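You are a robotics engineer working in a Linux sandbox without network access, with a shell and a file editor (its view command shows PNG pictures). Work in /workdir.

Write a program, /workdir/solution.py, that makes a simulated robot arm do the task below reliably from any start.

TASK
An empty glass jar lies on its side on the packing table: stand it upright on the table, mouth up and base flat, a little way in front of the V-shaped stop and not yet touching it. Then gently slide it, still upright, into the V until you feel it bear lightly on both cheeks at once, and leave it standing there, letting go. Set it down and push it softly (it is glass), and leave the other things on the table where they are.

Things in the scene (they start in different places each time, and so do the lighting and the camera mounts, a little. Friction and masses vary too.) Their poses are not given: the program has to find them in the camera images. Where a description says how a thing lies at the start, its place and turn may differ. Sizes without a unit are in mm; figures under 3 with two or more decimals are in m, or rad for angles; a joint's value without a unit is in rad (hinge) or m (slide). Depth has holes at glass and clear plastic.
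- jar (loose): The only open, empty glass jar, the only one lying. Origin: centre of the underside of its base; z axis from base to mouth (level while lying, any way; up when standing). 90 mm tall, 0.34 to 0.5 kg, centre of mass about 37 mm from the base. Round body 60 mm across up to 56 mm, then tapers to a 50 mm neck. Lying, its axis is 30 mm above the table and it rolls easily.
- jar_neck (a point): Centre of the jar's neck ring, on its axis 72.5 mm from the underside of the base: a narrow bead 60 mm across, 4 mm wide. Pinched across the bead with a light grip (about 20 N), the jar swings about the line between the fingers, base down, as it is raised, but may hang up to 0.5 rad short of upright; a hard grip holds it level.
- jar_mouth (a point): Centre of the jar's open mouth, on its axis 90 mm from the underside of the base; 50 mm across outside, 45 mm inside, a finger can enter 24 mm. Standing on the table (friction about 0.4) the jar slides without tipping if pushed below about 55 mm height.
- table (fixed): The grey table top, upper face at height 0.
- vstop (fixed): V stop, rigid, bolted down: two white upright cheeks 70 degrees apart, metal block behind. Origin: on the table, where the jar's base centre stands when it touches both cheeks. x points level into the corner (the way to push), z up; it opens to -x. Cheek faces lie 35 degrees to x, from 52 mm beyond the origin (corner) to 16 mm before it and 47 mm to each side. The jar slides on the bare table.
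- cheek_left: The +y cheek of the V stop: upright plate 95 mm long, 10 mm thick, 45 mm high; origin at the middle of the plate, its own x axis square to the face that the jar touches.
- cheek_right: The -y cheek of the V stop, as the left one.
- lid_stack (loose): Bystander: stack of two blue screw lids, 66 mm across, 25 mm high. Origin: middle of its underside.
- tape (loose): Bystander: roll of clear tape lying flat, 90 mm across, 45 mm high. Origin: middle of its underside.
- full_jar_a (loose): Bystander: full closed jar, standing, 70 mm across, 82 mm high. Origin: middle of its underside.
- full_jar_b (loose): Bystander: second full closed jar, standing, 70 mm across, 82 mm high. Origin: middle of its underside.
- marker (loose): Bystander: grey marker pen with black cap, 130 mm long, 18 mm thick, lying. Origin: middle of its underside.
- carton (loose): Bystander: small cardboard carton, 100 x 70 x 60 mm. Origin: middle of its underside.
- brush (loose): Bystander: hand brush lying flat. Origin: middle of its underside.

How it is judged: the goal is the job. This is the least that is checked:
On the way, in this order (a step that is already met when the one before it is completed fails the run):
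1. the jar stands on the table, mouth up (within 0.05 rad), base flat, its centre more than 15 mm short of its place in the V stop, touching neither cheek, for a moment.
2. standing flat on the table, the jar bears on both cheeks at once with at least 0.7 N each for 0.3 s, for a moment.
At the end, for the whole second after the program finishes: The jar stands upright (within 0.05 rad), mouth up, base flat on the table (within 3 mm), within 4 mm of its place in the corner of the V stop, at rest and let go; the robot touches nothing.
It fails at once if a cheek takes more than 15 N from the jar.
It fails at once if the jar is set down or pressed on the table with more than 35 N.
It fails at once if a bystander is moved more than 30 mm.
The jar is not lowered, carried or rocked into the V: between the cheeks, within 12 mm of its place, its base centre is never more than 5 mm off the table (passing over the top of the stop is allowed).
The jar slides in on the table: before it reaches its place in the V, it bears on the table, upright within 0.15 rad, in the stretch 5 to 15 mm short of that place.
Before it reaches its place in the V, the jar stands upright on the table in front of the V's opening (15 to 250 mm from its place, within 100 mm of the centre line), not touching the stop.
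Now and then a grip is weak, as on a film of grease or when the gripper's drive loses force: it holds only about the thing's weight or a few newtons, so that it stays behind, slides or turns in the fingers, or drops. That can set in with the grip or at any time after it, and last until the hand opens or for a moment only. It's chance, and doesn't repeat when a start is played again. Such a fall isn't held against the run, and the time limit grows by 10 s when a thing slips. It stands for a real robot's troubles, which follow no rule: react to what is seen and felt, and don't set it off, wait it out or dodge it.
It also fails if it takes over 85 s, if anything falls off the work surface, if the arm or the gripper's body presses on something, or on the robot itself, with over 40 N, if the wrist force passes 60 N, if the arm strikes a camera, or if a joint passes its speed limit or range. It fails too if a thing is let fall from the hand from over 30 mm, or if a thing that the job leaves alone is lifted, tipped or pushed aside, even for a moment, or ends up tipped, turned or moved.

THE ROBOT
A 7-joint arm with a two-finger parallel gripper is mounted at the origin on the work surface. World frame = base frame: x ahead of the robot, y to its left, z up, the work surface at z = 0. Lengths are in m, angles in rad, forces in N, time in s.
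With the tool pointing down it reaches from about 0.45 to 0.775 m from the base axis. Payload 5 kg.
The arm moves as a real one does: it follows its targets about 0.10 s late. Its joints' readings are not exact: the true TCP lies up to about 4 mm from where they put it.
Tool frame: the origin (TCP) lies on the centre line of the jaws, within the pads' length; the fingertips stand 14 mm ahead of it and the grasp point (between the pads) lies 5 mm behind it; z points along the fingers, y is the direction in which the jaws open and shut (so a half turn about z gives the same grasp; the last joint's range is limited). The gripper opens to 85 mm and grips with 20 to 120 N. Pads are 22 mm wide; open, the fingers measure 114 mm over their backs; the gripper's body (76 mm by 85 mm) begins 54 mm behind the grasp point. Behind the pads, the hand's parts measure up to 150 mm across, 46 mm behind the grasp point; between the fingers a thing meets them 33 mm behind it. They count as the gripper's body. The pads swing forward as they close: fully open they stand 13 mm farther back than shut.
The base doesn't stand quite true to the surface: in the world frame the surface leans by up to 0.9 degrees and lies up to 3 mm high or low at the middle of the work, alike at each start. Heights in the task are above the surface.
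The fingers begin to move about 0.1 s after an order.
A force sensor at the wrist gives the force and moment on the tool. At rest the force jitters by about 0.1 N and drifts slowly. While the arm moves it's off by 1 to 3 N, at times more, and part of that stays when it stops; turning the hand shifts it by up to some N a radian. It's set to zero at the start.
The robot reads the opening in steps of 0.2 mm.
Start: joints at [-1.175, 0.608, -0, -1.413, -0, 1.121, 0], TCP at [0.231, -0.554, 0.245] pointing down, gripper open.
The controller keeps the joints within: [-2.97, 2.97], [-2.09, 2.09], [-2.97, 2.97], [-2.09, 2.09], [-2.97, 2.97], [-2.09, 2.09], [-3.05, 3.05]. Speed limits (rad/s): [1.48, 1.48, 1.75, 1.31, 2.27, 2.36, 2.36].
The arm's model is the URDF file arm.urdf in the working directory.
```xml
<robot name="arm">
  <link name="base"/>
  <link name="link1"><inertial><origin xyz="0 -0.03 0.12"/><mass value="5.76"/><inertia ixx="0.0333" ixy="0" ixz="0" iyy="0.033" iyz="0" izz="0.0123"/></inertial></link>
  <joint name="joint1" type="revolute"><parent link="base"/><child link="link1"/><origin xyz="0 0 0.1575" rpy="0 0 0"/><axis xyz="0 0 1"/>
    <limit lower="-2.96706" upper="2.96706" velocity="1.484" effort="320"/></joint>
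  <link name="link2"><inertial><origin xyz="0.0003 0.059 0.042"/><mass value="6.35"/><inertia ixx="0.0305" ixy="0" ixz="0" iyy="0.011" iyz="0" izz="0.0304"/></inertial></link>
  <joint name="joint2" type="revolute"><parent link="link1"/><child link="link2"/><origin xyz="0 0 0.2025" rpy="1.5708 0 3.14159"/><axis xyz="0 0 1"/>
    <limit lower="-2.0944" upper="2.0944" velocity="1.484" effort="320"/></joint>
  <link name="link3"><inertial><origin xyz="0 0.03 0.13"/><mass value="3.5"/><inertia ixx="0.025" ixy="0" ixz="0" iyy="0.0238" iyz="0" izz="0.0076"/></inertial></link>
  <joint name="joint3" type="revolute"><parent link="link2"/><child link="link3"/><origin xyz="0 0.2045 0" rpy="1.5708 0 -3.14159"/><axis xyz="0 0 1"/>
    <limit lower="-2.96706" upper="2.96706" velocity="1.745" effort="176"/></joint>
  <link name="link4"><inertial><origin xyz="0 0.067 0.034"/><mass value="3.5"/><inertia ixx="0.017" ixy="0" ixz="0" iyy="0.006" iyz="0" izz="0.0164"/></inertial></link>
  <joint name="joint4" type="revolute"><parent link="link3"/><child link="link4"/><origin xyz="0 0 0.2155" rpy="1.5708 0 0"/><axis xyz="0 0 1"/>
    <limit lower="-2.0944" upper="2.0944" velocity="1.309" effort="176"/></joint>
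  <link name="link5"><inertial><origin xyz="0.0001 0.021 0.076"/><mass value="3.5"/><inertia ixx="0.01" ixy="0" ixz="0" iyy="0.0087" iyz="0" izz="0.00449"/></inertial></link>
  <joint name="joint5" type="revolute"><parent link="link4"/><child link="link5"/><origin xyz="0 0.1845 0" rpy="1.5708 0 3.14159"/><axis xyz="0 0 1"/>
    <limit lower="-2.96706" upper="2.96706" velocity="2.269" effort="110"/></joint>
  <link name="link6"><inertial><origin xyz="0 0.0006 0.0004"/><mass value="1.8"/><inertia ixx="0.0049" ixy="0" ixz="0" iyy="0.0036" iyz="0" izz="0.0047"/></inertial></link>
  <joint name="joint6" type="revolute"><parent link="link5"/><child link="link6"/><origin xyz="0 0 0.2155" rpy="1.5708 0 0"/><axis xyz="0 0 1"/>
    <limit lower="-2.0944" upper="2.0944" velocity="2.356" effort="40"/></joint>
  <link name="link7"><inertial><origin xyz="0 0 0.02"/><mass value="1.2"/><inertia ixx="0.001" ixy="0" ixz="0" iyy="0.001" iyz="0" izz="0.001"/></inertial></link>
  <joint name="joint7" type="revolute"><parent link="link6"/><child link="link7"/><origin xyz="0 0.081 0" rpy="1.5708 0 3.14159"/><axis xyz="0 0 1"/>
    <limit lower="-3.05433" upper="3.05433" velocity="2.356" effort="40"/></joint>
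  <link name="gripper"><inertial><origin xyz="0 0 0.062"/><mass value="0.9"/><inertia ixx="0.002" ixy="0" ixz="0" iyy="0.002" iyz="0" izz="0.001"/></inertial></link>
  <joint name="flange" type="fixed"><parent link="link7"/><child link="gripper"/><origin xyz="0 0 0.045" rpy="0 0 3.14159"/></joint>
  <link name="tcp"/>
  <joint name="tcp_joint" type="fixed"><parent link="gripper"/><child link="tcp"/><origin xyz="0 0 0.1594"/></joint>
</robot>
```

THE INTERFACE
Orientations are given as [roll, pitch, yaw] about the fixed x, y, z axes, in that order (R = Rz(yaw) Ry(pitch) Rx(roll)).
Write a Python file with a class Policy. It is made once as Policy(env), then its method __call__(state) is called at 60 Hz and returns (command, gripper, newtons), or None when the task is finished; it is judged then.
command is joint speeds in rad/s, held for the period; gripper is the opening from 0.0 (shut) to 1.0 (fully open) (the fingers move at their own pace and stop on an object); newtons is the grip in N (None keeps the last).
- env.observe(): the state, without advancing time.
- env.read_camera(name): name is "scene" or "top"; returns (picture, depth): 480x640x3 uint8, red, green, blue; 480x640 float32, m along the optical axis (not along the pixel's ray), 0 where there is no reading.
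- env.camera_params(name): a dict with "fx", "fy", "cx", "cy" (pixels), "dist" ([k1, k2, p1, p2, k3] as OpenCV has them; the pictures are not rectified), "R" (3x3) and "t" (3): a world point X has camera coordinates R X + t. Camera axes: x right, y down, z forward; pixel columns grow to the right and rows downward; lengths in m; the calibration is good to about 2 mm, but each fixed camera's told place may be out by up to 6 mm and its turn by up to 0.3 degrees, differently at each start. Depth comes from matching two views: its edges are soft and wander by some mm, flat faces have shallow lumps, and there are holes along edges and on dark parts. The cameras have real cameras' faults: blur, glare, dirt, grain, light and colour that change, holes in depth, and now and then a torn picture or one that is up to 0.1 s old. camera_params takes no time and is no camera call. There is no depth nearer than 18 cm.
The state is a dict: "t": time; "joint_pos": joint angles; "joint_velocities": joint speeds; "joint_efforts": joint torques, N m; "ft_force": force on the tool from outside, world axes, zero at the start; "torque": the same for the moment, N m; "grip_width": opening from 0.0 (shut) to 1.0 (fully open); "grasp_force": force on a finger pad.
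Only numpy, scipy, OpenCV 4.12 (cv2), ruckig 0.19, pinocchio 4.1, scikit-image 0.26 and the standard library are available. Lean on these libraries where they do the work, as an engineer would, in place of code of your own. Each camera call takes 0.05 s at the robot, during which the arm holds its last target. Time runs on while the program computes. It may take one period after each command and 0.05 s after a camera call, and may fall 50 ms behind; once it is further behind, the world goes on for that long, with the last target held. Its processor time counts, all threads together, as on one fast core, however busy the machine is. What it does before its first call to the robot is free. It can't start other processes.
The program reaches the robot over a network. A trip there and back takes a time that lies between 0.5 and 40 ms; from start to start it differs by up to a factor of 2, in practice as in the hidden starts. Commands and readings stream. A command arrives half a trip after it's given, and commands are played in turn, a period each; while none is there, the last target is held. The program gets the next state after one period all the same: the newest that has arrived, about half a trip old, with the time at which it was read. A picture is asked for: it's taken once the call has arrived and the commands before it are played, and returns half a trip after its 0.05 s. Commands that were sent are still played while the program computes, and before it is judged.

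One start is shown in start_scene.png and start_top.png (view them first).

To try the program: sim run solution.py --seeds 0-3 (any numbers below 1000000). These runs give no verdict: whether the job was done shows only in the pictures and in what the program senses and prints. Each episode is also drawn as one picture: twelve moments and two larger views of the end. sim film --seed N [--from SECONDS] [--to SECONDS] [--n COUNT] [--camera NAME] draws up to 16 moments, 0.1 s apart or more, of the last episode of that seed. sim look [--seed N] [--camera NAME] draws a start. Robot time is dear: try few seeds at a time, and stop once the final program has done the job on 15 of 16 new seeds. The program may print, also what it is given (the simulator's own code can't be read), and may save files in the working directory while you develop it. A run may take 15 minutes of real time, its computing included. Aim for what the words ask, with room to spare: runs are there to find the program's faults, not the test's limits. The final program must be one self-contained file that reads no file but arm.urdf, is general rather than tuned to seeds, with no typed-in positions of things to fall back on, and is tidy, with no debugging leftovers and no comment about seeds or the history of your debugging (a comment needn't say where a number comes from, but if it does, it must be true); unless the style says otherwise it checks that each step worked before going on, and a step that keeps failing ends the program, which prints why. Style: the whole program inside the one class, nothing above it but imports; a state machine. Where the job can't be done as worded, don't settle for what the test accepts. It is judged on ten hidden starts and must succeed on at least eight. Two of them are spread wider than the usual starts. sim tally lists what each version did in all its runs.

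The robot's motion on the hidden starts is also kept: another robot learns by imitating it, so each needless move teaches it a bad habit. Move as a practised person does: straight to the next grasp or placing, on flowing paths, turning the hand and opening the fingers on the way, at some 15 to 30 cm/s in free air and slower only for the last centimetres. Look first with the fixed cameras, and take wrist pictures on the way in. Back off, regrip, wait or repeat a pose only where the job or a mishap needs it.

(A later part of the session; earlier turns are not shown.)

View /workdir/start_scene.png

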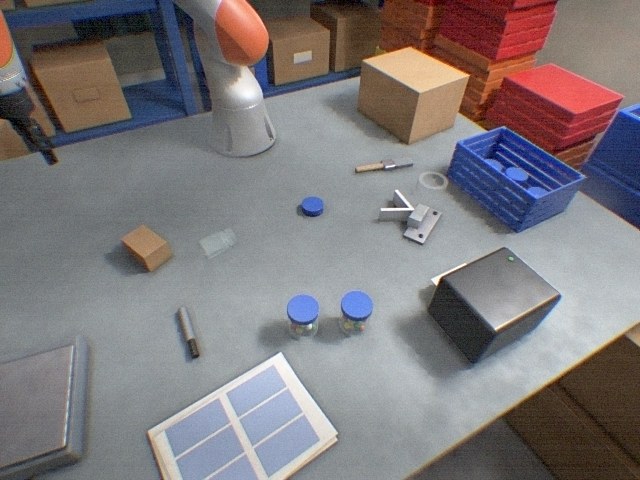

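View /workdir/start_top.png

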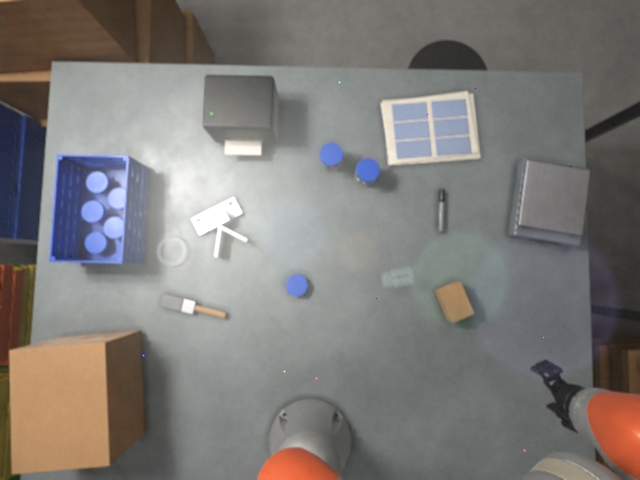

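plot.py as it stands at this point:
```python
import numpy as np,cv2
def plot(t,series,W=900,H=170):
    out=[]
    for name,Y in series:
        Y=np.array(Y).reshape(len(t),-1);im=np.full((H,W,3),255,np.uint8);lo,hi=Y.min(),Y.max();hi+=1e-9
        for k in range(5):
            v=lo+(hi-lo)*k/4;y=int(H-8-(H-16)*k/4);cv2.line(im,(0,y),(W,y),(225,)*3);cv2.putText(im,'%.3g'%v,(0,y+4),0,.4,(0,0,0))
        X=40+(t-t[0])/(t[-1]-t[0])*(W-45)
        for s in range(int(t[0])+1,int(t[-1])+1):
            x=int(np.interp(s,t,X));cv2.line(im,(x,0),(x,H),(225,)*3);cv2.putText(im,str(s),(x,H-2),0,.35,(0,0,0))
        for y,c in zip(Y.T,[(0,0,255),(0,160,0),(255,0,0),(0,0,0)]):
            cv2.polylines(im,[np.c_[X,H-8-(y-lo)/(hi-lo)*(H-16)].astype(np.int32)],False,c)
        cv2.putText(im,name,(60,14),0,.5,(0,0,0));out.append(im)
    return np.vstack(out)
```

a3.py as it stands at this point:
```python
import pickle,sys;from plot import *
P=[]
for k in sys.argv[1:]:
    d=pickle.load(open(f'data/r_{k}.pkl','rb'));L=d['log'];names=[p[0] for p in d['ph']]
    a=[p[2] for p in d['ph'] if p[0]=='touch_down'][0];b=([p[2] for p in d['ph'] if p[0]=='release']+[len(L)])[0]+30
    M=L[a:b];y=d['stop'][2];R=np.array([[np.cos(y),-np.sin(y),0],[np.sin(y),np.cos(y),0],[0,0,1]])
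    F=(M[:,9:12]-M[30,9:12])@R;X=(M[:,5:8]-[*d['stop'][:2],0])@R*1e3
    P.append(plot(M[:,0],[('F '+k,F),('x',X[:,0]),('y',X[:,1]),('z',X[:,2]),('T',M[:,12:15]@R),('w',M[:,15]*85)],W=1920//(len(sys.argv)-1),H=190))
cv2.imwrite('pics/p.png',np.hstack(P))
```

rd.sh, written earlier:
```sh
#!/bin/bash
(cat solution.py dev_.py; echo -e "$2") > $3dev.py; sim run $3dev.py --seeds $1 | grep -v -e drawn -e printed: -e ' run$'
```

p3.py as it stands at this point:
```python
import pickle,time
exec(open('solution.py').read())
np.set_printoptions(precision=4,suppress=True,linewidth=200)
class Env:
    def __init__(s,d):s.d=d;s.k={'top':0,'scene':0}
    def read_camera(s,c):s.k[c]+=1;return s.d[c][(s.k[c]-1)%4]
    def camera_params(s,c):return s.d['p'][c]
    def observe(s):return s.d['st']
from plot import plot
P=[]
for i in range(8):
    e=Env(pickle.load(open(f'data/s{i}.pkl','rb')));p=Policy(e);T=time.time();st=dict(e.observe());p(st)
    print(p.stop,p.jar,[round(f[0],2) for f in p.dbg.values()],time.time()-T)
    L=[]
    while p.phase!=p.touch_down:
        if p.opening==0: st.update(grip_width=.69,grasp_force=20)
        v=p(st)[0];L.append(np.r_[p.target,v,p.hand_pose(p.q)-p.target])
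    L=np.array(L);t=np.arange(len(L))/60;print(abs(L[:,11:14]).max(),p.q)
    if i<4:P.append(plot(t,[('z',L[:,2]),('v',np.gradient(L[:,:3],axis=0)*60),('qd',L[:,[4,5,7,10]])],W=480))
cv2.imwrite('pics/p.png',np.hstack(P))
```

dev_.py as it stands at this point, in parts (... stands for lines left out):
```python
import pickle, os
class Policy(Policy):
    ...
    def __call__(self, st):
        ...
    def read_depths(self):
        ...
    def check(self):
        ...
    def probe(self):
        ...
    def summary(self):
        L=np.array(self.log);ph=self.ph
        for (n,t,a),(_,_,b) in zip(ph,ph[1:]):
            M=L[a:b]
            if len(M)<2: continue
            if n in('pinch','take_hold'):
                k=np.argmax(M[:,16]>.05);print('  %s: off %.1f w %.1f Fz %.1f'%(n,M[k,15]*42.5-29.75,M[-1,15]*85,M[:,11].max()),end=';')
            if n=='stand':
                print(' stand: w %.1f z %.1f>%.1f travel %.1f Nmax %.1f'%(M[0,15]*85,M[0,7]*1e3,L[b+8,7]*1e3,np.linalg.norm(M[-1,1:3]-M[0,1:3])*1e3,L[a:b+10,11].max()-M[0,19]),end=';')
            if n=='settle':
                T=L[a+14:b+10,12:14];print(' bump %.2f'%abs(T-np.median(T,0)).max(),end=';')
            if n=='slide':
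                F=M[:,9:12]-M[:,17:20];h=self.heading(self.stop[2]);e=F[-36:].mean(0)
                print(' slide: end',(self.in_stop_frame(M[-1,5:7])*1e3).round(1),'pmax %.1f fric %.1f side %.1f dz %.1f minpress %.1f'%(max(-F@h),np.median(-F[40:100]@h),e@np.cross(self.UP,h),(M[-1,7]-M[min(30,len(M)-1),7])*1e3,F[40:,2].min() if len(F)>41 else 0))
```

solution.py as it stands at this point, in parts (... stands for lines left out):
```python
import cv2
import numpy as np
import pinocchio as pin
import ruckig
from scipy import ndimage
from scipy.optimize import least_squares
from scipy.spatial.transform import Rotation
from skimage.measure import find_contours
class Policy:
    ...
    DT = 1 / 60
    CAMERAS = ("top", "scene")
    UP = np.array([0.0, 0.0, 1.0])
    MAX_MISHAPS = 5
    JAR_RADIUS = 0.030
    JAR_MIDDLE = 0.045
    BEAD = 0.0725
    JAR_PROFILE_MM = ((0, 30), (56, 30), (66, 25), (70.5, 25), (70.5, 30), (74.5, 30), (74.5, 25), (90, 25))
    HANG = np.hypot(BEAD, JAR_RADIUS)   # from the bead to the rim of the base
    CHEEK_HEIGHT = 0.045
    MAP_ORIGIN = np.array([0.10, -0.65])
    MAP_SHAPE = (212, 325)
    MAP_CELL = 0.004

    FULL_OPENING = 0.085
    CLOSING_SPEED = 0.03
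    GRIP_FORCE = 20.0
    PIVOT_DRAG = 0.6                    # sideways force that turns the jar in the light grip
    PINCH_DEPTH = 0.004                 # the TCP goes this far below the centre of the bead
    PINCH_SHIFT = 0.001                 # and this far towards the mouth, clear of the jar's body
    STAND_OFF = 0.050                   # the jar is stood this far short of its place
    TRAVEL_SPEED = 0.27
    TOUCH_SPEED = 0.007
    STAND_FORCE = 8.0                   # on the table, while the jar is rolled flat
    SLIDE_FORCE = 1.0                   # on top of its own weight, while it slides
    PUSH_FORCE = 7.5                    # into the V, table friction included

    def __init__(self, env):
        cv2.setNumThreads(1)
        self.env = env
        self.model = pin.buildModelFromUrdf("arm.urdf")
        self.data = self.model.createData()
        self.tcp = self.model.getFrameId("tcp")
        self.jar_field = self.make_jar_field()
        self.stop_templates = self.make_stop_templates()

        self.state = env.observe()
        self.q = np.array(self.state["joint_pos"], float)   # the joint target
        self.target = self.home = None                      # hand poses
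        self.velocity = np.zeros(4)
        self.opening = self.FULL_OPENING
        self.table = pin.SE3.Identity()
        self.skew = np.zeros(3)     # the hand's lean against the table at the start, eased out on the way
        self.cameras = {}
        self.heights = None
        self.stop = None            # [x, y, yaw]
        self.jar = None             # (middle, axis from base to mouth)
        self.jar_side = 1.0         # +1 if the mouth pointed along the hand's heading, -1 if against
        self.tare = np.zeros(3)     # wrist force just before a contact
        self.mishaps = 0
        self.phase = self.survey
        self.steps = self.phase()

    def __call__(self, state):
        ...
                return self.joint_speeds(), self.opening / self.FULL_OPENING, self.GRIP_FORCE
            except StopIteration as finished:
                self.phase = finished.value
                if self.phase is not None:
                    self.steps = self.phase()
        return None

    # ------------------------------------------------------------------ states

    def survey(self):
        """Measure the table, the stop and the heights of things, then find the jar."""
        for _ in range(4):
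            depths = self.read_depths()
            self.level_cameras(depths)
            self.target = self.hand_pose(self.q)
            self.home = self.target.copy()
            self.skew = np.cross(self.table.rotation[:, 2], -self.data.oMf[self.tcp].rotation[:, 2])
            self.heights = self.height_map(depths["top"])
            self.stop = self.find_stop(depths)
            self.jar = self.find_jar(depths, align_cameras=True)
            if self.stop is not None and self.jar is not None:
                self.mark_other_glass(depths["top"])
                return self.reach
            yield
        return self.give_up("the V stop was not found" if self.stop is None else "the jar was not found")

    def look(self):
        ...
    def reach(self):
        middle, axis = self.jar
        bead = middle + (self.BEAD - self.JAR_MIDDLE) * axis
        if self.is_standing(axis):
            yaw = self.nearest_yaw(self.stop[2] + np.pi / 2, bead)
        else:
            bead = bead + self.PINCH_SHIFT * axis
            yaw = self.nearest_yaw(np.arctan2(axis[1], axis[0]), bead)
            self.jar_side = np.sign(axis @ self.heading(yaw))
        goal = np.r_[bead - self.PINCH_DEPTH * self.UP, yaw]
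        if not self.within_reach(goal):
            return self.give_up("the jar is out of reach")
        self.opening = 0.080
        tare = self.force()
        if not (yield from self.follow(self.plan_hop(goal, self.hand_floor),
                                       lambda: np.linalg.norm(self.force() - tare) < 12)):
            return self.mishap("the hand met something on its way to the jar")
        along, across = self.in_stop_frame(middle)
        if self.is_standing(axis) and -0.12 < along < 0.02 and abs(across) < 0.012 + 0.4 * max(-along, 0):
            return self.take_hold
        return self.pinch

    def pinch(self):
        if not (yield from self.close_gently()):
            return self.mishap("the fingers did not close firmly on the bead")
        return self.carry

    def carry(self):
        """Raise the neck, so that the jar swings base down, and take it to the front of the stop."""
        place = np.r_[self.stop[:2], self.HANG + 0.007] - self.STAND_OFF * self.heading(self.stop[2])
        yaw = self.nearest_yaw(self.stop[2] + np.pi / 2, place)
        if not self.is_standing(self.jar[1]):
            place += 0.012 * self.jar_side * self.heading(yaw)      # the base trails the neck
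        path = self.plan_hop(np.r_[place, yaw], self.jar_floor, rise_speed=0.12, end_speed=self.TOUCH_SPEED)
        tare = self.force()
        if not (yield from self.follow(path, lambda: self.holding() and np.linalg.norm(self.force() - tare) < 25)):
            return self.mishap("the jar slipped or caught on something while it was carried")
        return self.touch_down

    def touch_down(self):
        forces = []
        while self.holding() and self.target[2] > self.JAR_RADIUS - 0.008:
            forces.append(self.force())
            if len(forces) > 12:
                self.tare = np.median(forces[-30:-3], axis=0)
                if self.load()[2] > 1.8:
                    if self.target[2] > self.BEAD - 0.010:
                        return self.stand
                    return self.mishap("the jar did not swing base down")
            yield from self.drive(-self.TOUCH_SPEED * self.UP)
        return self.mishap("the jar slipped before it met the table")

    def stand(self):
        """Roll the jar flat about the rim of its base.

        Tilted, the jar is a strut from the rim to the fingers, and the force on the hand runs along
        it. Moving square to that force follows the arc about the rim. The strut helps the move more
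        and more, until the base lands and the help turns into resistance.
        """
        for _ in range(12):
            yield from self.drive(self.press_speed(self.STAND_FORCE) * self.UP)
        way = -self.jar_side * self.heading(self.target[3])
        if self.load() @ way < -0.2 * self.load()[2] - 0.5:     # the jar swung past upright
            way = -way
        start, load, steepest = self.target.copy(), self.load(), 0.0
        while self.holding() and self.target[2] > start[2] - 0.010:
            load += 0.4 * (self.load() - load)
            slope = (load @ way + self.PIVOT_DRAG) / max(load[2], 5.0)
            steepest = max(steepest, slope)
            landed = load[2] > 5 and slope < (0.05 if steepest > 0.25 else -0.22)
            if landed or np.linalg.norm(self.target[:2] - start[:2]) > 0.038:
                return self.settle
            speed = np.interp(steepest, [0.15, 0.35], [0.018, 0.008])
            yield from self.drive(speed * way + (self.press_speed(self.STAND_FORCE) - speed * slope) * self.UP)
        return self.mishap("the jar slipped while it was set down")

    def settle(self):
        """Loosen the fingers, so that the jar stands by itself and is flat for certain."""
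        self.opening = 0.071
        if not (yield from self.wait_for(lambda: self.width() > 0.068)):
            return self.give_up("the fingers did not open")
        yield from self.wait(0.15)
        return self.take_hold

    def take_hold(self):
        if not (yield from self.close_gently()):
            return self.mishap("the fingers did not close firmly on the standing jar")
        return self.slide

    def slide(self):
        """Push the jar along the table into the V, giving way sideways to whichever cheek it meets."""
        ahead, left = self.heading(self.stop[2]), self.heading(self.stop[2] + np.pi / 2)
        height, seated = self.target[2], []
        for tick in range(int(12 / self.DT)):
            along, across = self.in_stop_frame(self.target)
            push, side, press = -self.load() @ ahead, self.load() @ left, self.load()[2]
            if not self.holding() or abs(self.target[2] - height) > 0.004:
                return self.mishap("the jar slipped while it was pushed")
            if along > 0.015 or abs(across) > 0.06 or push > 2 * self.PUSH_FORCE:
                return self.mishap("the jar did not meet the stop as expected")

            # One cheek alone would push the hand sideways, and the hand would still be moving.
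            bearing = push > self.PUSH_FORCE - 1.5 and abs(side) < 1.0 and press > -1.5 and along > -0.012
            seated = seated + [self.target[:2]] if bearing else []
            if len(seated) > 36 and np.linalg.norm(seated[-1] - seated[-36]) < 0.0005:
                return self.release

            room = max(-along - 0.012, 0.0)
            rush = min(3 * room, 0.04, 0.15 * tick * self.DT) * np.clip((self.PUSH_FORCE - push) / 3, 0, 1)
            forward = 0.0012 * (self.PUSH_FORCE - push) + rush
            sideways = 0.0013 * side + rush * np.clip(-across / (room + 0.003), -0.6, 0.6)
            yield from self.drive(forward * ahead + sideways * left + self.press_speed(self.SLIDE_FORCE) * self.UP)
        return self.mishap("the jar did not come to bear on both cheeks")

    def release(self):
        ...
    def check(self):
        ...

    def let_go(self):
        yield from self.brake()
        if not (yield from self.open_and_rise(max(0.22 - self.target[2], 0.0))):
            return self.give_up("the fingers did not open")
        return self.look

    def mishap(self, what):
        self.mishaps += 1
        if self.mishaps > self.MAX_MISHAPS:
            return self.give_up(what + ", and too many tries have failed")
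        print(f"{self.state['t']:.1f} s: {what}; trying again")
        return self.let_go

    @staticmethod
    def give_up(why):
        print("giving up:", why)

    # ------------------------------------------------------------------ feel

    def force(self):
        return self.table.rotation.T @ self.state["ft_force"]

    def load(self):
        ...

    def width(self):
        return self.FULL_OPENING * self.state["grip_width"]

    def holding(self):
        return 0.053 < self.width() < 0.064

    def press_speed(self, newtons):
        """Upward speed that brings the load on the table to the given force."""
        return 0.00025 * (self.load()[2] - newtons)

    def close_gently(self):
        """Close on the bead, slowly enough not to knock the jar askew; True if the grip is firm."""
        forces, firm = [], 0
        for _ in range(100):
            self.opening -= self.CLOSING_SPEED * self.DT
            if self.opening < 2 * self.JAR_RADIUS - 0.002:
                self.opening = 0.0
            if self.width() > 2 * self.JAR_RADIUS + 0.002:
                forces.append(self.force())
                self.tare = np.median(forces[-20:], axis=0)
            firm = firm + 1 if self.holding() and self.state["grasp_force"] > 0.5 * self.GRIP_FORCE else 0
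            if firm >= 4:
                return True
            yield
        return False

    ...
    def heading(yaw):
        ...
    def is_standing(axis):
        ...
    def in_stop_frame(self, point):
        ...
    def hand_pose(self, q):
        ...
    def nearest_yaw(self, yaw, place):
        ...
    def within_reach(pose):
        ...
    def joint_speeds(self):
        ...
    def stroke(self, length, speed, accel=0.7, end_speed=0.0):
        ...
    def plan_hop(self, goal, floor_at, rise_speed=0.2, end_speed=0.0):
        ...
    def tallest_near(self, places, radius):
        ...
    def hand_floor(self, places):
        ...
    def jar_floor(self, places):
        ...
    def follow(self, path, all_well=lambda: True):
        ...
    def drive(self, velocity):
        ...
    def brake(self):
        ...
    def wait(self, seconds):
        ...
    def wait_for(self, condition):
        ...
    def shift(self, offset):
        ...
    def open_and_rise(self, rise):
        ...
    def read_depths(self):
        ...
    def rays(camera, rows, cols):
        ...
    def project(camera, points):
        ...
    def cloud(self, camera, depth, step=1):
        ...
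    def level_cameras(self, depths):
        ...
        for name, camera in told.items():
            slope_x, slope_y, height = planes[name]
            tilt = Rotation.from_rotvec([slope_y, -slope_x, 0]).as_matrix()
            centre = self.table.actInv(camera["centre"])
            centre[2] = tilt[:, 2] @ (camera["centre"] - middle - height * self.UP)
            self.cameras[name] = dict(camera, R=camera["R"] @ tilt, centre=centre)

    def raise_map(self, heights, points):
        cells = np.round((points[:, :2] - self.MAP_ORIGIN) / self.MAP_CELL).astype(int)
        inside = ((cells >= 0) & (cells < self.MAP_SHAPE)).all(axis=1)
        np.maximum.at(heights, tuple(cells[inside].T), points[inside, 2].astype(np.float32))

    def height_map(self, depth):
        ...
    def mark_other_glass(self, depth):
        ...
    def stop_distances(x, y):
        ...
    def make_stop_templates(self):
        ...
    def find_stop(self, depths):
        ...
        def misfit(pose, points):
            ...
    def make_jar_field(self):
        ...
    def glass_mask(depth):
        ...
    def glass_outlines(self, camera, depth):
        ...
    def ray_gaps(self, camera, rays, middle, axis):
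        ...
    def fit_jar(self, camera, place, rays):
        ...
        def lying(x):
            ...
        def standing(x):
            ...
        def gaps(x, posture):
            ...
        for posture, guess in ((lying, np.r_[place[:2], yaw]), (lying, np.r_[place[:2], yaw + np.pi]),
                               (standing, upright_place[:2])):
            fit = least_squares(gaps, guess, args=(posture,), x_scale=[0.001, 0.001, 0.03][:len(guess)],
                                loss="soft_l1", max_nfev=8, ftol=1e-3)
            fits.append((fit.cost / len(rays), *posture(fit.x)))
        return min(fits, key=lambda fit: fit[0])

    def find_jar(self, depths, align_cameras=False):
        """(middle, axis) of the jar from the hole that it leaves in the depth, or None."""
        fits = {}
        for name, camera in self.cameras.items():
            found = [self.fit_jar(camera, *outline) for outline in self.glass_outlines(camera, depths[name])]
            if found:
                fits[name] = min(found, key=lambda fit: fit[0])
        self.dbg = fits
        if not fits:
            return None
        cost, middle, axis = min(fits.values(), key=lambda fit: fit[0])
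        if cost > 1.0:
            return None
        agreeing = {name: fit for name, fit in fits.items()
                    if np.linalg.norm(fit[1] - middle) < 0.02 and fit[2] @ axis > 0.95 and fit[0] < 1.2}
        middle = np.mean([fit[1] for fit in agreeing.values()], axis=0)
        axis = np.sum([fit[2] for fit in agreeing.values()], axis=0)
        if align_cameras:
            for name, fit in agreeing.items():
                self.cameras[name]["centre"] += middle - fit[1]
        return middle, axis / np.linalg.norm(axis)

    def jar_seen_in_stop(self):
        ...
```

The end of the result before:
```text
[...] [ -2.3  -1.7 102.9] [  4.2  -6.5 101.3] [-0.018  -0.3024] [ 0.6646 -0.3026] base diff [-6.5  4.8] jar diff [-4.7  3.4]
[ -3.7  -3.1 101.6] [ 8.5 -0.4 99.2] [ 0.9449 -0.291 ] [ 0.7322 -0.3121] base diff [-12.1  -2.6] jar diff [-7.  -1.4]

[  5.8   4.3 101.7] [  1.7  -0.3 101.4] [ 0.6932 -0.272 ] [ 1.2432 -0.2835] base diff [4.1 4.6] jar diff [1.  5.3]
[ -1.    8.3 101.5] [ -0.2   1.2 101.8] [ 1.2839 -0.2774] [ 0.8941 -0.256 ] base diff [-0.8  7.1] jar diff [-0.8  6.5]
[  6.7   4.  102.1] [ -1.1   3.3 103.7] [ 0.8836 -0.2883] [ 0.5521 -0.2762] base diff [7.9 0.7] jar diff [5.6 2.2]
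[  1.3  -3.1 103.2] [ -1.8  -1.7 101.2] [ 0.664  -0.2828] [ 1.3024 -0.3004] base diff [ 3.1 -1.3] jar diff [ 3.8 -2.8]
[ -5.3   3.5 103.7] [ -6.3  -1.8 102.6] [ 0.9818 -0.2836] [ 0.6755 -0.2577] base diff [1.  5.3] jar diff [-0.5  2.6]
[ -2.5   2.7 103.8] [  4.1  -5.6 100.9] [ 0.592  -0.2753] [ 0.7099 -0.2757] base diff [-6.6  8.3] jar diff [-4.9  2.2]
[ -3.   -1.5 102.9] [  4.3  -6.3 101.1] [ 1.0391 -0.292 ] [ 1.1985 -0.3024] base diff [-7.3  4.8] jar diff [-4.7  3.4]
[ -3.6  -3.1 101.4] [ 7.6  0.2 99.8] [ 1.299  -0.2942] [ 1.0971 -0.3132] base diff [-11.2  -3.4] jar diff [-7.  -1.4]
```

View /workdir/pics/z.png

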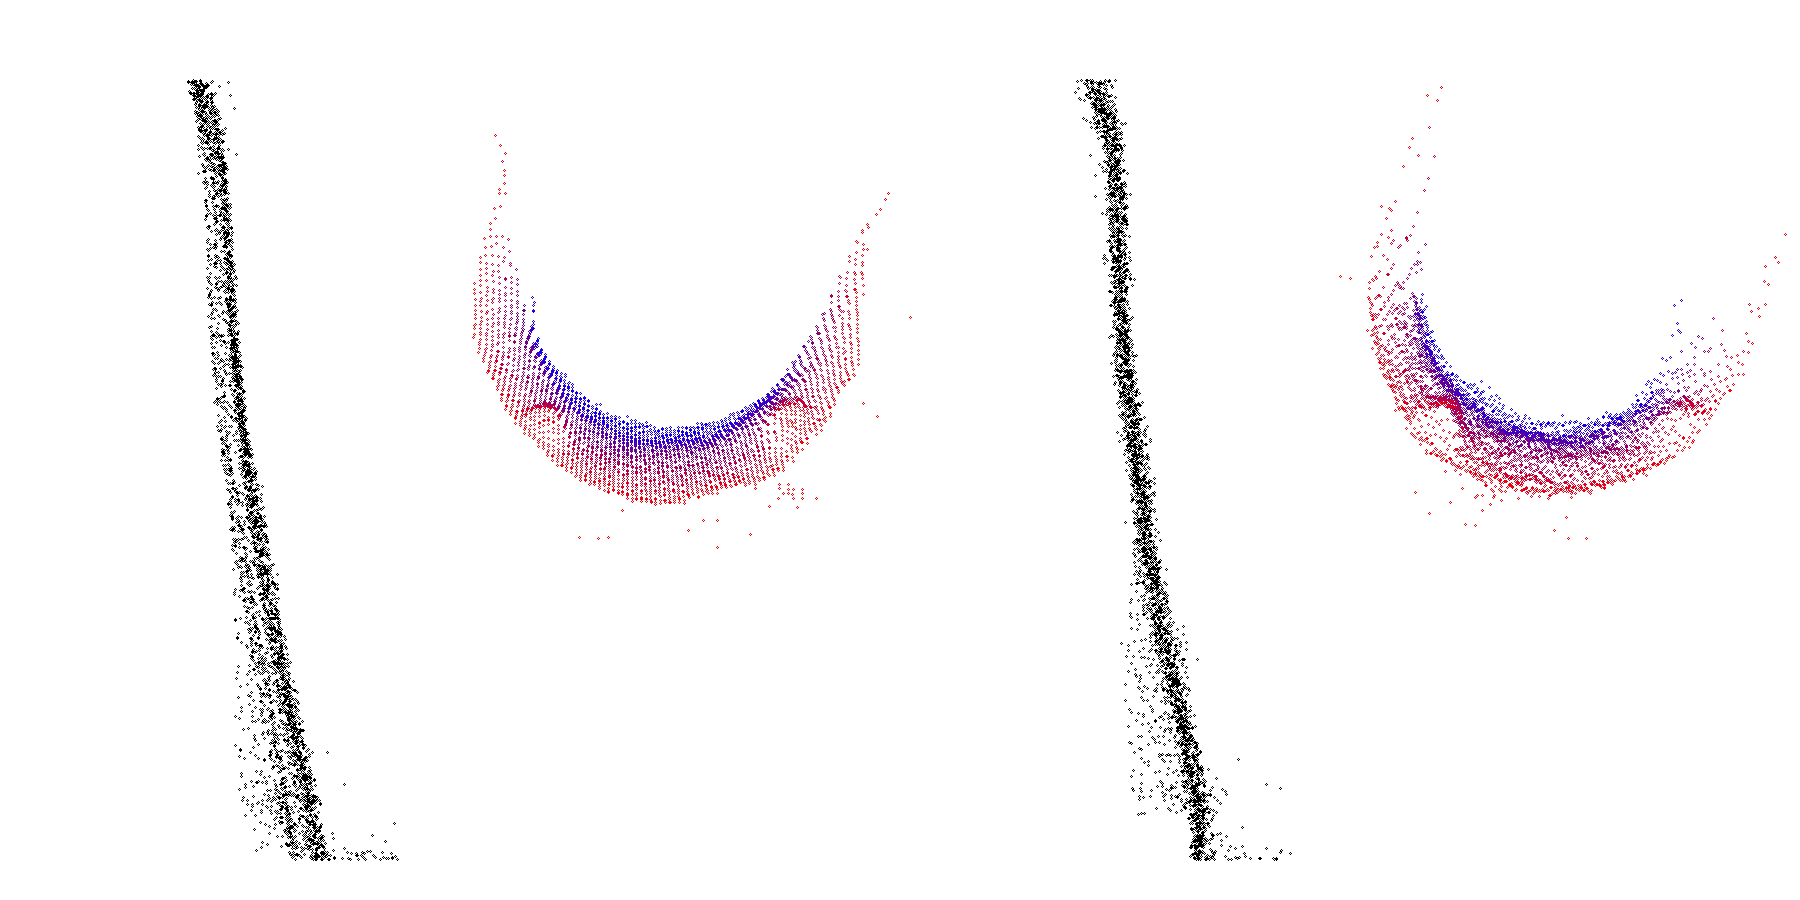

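```bash
cd /workdir; python3 - <<'E'
exec(open('ed.py').read())
rep("    def raise_map(",'''    def centre_cameras(self, depths):
        """Shift each camera so that it sees the robot's round foot on the base axis, where it is."""
        feet = []
        for name, camera in self.cameras.items():
            points = self.cloud(camera, depths[name], step=2) @ self.table.rotation.T + self.table.translation
            feet.append(points[(np.hypot(*points[:, :2].T) < 0.15) & (abs(points[:, 2] - 0.08) < 0.055)])
        if min(map(len, feet)) < 100:
            return

        def misfit(x):
            offsets, profile = x[:4].reshape(2, 2), x[4:]
            return np.concatenate([np.hypot(*(foot[:, :2] - offset).T) - np.polyval(profile, foot[:, 2] - 0.08)
                                   for foot, offset in zip(feet, offsets)])

        fit = least_squares(misfit, [0, 0, 0, 0, 0, 0, 0.1], loss="cauchy", f_scale=0.002, x_scale="jac")
        for camera, offset in zip(self.cameras.values(), fit.x[:4].reshape(2, 2)):
            if np.linalg.norm(offset) < 0.02:
                camera["centre"][:2] -= offset

    def raise_map(''')
rep("            self.level_cameras(depths)\n","            self.level_cameras(depths)\n            self.centre_cameras(depths)\n")
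rep("self.find_jar(depths, align_cameras=True)","self.find_jar(depths)")
rep("depths, align_cameras=False","depths")
sub("        if align_cameras:","        return middle, axis /","")
rep("PINCH_SHIFT = 0.001","PINCH_SHIFT = 0.002")
rep("bead = bead + self.PINCH_SHIFT * axis","bead = bead + self.pinch_shift * axis")
rep("        self.tare = np.zeros(3) ","        self.pinch_shift = self.PINCH_SHIFT\n        self.tare = np.zeros(3) ")
sub("    def pinch(self):","    def carry(self):",'''    def pinch(self):
        if (yield from self.close_gently()):
            return self.carry
        if self.holding():
            return self.mishap("the grip on the bead is weak", self.repinch)
        self.pinch_shift -= 0.005
        return self.mishap("the fingers missed the bead")

    def repinch(self):
        return (yield from self.loosen(self.pinch))

''')
sub("        self.opening = 0.071","    def slide(self):",'''        return (yield from self.loosen(self.take_hold))

    def take_hold(self):
        if (yield from self.close_gently()):
            return self.slide
        if self.holding():
            return self.mishap("the grip on the standing jar is weak", self.settle)
        return self.mishap("the fingers missed the standing jar")

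''')
rep('''                    return self.mishap("the jar did not swing base down")''','''                    self.pinch_shift += 0.005       # the pads held the body as well as the bead
                    return self.mishap("the jar did not swing base down")''')
rep("def mishap(self, what):","def mishap(self, what, remedy=None):")
rep("        return self.let_go\n","        return remedy or self.let_go\n")
sub("        forces, firm = [], 0\n","    # ---------",'''        forces, firm = [self.force()], 0
        while self.opening > 2 * self.JAR_RADIUS - 0.002:
            self.opening -= self.CLOSING_SPEED * self.DT
            if self.width() > 2 * self.JAR_RADIUS + 0.002:
                forces.append(self.force())
            yield
        self.tare = np.median(forces[-15:], axis=0)
        self.opening = 0.0
        for _ in range(30):
            firm = firm + 1 if self.holding() and self.state["grasp_force"] > 0.5 * self.GRIP_FORCE else 0
            if firm >= 4:
                return True
            yield
        return False

    def loosen(self, next_state):
        self.opening = 0.071
        if not (yield from self.wait_for(lambda: self.width() > 0.068)):
            return self.give_up("the fingers did not open")
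        yield from self.wait(0.15)
        return next_state

''')
save()
E
cat > p5.py <<'E'
exec(open('p3.py').read().split('from plot')[0])
for i in range(8):
    e=Env(pickle.load(open(f'data/s{i}.pkl','rb')));p=Policy(e);d=p.read_depths();p.level_cameras(d);T=time.time();p.centre_cameras(d);T=time.time()-T;j=p.find_jar(d);J=p.dbg
    print(j[0],(J['top'][1]-J['scene'][1])*1e3,round(T,3),{n:[(round(float(p.fit_jar(c,*o)[0]),2),o[0][:2].round(2)) for o in p.glass_outlines(c,d[n])] for n,c in p.cameras.items()})
E
python3 p5.py
cat >> dev_.py <<'E'
    def drop_at(self,r,phase,dt):
        if self.ph[-1][0]==phase and not hasattr(self,'td') and self.state['t']>self.ph[-1][1]+dt: self.td=self.state['t'];print('inject',self.td,self.target.round(3))
        if hasattr(self,'td') and self.state['t']<self.td+.12: return r[0],.8,r[2]
        return r
E
./rd.sh 4-7 ""
```

```text
[ 0.4594 -0.2649  0.03  ] [-3.0176  0.813   0.    ] 0.038 {'top': [(6.36, array([0.52, 0.4 ])), (0.36, array([ 0.46, -0.26]))], 'scene': [(8.01, array([0.53, 0.4 ])), (0.31, array([ 0.46, -0.26])), (4.48, array([ 0.78, -0.09])), (4.06, array([ 0.77, -0.21]))]}
[ 0.438  -0.1902  0.03  ] [ 0.1918 -0.832   0.    ] 0.027 {'top': [(6.21, array([0.44, 0.4 ])), (0.36, array([ 0.44, -0.19])), (5.97, array([ 0.2 , -0.71]))], 'scene': [(5.25, array([0.45, 0.39])), (0.52, array([ 0.44, -0.19])), (4.49, array([ 0.83, -0.05])), (4.44, array([ 0.78, -0.21]))]}
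[ 0.526  -0.2949  0.03  ] [-1.0754  0.8997  0.    ] 0.032 {'top': [(6.2, array([0.55, 0.36])), (0.3, array([ 0.53, -0.29]))], 'scene': [(8.92, array([0.56, 0.36])), (0.34, array([ 0.53, -0.29])), (4.87, array([ 0.81, -0.04])), (4.06, array([ 0.83, -0.14]))]}
[ 0.5205 -0.2258  0.03  ] [-1.122  -1.0584  0.    ] 0.029 {'top': [(0.35, array([ 0.52, -0.23])), (6.3, array([0.49, 0.37])), (5.54, array([ 0.2 , -0.85]))], 'scene': [(5.77, array([0.5 , 0.37])), (0.38, array([ 0.52, -0.22])), (4.24, array([ 0.76, -0.15])), (4.22, array([ 0.82, -0.06]))]}
[ 0.4946 -0.3008  0.03  ] [-2.8631 -1.8625  0.    ] 0.028 {'top': [(6.2, array([0.55, 0.37])), (0.32, array([ 0.49, -0.3 ]))], 'scene': [(8.66, array([0.55, 0.37])), (0.28, array([ 0.5, -0.3])), (4.22, array([ 0.79, -0.15])), (4.63, array([ 0.88, -0.02]))]}
[ 0.5233 -0.1371  0.03  ] [-1.46   -4.9611  0.    ] 0.029 {'top': [(6.42, array([0.55, 0.42])), (0.35, array([ 0.52, -0.14])), (16.51, array([0.26, 0.85])), (8.64, array([ 0.2 , -0.78]))], 'scene': [(5.4, array([0.55, 0.42])), (0.3, array([ 0.52, -0.13])), (4.21, array([ 0.85, -0.05])), (4.29, array([ 0.78, -0.16]))]}
[ 0.5076 -0.1897  0.03  ] [ 0.6495 -0.662   0.    ] 0.026 {'top': [(0.28, array([ 0.51, -0.19])), (6.29, array([0.47, 0.36]))], 'scene': [(6.88, array([0.47, 0.35])), (0.27, array([ 0.51, -0.19])), (4.34, array([ 0.85, -0.08])), (4.0, array([ 0.79, -0.18]))]}
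[ 0.5695 -0.1367  0.03  ] [1.9191 2.6401 0.    ] 0.033 {'top': [(0.33, array([ 0.57, -0.14])), (6.32, array([0.55, 0.37]))], 'scene': [(7.5, array([0.56, 0.36])), (0.24, array([ 0.57, -0.14])), (4.54, array([ 0.79, -0.03])), (4.08, array([ 0.78, -0.15]))]}
seed 4: ran (17.02 s, 0.25 s of it while the program computed)
  peaks (forces smoothed over 0.04 s; joint_speed as a share of its limit): {'wrist_N': 9.9, 'joint_speed': 0.31}
    done: the jar stands in the V stop
    669_49 reach 0.0 pinch 3.1 carry 4.0 touch_down 6.8 stand 8.1 settle 9.7 take_hold 10.0 slide 10.6 release 14.4 end 15.5 seen 0.984
      pinch: off 4.6 w 58.3 Fz 8.5; stand: w 58.2 z 76.7>72.4 travel 16.9 Nmax 13.1; bump 0.01;  take_hold: off 0.4 w 58.3 Fz 11.4; slide: end [-2.9 -1.5] pmax 8.9 fric 2.2 side 0.2 dz 0.2 minpress -0.2
seed 5: ran (18.47 s, 0.22 s of it while the program computed)
  peaks (forces smoothed over 0.04 s; joint_speed as a share of its limit): {'wrist_N': 9.4, 'joint_speed': 0.57}
    done: the jar stands in the V stop
    596_132 reach 0.0 pinch 3.5 carry 4.4 touch_down 7.3 stand 8.7 settle 10.2 take_hold 10.6 slide 11.2 release 15.8 end 17.0 seen 0.976
      pinch: off 3.0 w 58.3 Fz 7.2; stand: w 58.2 z 76.2>72.5 travel 18.2 Nmax 9.6; bump 0.01;  take_hold: off 1.5 w 58.3 Fz 11.7; slide: end [ 1.7 -1.6] pmax 8.1 fric 1.6 side 0.2 dz 0.1 minpress 0.0
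seed 6: ran (22.36 s, 0.23 s of it while the program computed)
  peaks (forces smoothed over 0.04 s; joint_speed as a share of its limit): {'wrist_N': 15.22, 'joint_speed': 0.34}
    done: the jar stands in the V stop
    519_223 reach 0.0 pinch 3.3 carry 4.2 touch_down 7.4 stand 8.6 settle 10.9 take_hold 11.3 slide 11.9 release 19.7 end 20.9 seen 0.952
      pinch: off 5.9 w 58.3 Fz 7.4; stand: w 58.2 z 77.3>73.6 travel 38.1 Nmax 12.5; bump 0.01;  take_hold: off 2.5 w 58.3 Fz 13.7; slide: end [-0.2 -4.7] pmax 11.5 fric 6.3 side 0.2 dz 0.1 minpress -2.8
seed 7: ran (22.29 s, 0.24 s of it while the program computed)
  peaks (forces smoothed over 0.04 s; joint_speed as a share of its limit): {'wrist_N': 14.31, 'joint_speed': 0.32}
    done: the jar stands in the V stop
    607_208 reach 0.0 pinch 3.8 carry 4.7 touch_down 7.0 stand 8.4 settle 10.8 take_hold 11.1 slide 11.7 release 19.7 end 20.8 seen 0.936
      pinch: off 1.7 w 58.3 Fz 8.1; stand: w 58.2 z 76.7>72.9 travel 38.3 Nmax 11.1; bump 0.01;  take_hold: off 2.7 w 58.2 Fz 12.5; slide: end [2.3 5.9] pmax 11.7 fric 5.5 side -0.2 dz 0.2 minpress -2.1
```

```bash
cd /workdir; python3 a3.py 669_49 596_132 519_223 607_208
```

View /workdir/pics/p.png

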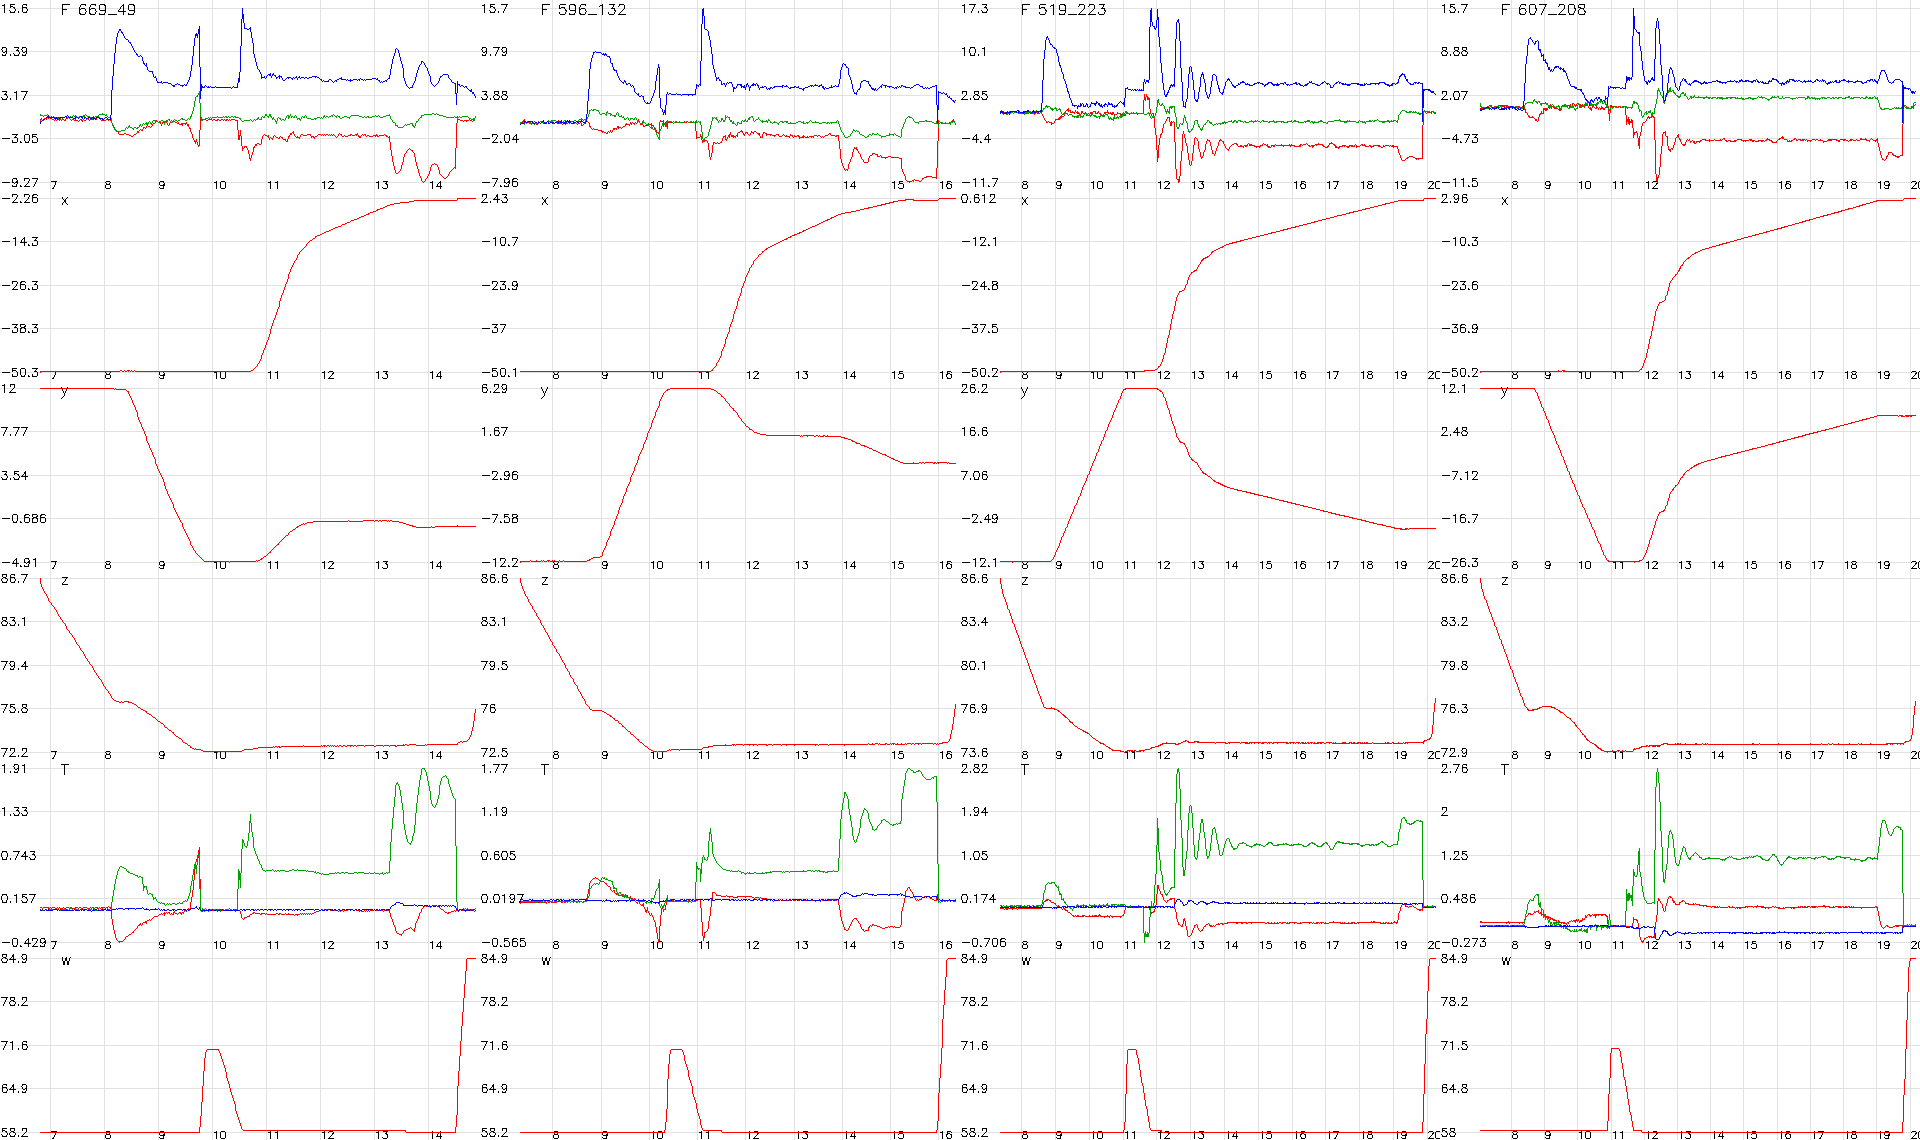

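```bash
cd /workdir; python3 - <<'E'
exec(open('ed.py').read())
sub("        Tilted, the jar is a strut","    def settle(self):",'''        The hand sinks, and moves towards the base as fast as the table pushes back, which keeps it
        on the arc about the rim. The tilted jar helps that move; once its base lands, it resists.
        """
        for _ in range(10):
            yield from self.drive(self.press_speed(self.STAND_FORCE) * self.UP)
        way = -self.jar_side * self.heading(self.target[3])
        if self.resists(way):       # the jar swung past upright
            way = -way
        start, speed = self.target.copy(), 0.0
        for tick in range(int(4 / self.DT)):
            if not self.holding() or self.target[2] < start[2] - 0.009:
                break
            if (tick > 12 and self.resists(way)) or np.linalg.norm(self.target[:2] - start[:2]) > 0.036:
                return self.settle
            speed += 0.4 * (np.clip(0.0015 * self.load()[2], 0.0, 0.016) - speed)
            yield from self.drive(speed * way + 1.4 * self.press_speed(self.STAND_FORCE) * self.UP)
        return self.mishap("the jar did not come flat onto its base")

''')
rep("    def press_speed(",'''    def resists(self, way):
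        """Whether the table resists a move more than the drag of the pinch and a slight tilt explain."""
        load = self.load()
        return -load @ way > 0.15 * load[2] + 0.9

    def press_speed(''')
sub("    PIVOT_DRAG","    PINCH_DEPTH","")
rep("STAND_FORCE = 8.0                   # on the table, while","STAND_FORCE = 12.0                  # most that is sought on the table while")
rep("height, seated = self.target[2], []\n        for tick in","height, haste, seated = self.target[2], 0.0, []\n        for _ in")
rep("            rush = min(3 * room, 0.04, 0.15 * tick * self.DT) * np.clip((self.PUSH_FORCE - push) / 3, 0, 1)\n","""            haste = min(haste + 2.5 * self.DT, np.clip((self.PUSH_FORCE - push) / 2.5, 0, 1))
            rush = haste * min(3 * room, 0.04)
""")
rep("forward = 0.0012","forward = 0.001")
save()
s=open('dev_.py').read()
rep("k=np.argmax(M[:,16]>.05);","k=np.argmax(M[:,16]>.05);j=self.heading(M[0,4]+np.pi/2);j=j*np.sign(np.cross(self.UP,M[k:k+2,12:15].mean(0)-M[k-3,12:15])@j);print(j[:2].round(2),end='');")
open('dev_.py','w').write(s)
E
./rd.sh 6-9 "" | tee out.txt; python3 a3.py $(grep -oP '^\s+\K\d+_-?\d+' out.txt)
```

View /workdir/pics/p.png

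```text
seed 6: ran (20.1 s, 0.18 s of it while the program computed)
  peaks (forces smoothed over 0.04 s; joint_speed as a share of its limit): {'wrist_N': 13.36, 'joint_speed': 0.34}
    done: the jar stands in the V stop
    519_223 reach 0.0 pinch 3.3 carry 4.2 touch_down 7.3 stand 8.6 settle 11.4 take_hold 11.7 slide 12.3 release 17.5 end 18.6 seen 0.96
    [-0.9  -0.44]  pinch: off 5.9 w 58.3 Fz 7.4; stand: w 58.2 z 77.3>72.1 travel 25.9 Nmax 15.5; bump 0.01;[0.97 0.23]  take_hold: off 2.5 w 58.3 Fz 13.4; slide: end [-0.1  1.3] pmax 8.2 fric 2.0 side 0.2 dz 0.1 minpress -0.4
seed 7: ran (22.75 s, 0.22 s of it while the program computed)
  peaks (forces smoothed over 0.04 s; joint_speed as a share of its limit): {'wrist_N': 11.09, 'joint_speed': 0.32}
    done: the jar stands in the V stop
    607_208 reach 0.0 pinch 3.8 carry 4.6 touch_down 7.0 stand 8.4 settle 11.8 take_hold 12.2 slide 12.7 release 20.1 end 21.3 seen 0.952
    [-0.86 -0.52]  pinch: off 1.7 w 58.3 Fz 8.0; stand: w 58.2 z 76.6>71.1 travel 36.1 Nmax 14.4; bump 0.01;[-0.85 -0.53]  take_hold: off 2.5 w 58.3 Fz 11.6; slide: end [2.2 1.8] pmax 8.1 fric 2.0 side -0.2 dz 0.1 minpress 0.1
seed 8: ran (18.37 s, 0.18 s of it while the program computed)
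  peaks (forces smoothed over 0.04 s; joint_speed as a share of its limit): {'wrist_N': 11.66, 'joint_speed': 0.34}
    done: the jar stands in the V stop
    590_169 reach 0.0 pinch 3.5 carry 4.4 touch_down 7.1 stand 8.5 settle 10.2 take_hold 10.6 slide 11.2 release 15.8 end 16.9 seen 0.96
    [ 0.21 -0.98]  pinch: off 1.2 w 58.5 Fz 8.8; stand: w 58.2 z 76.0>72.1 travel 13.0 Nmax 15.8; bump 0.02;[ 0.96 -0.28]  take_hold: off 0.2 w 58.3 Fz 9.6; slide: end [-1.   0.2] pmax 8.1 fric 2.2 side 0.1 dz 0.1 minpress 0.1
seed 9: stopped at 3.91 s: the force at the wrist passed 60 N (3.91 s, 0.17 s of it while the program computed)
  peaks (forces smoothed over 0.04 s; joint_speed as a share of its limit): {'wrist_N': 61.06, 'joint_speed': 0.28}
    3.9 s: the hand met something on its way to the jar; trying again
```

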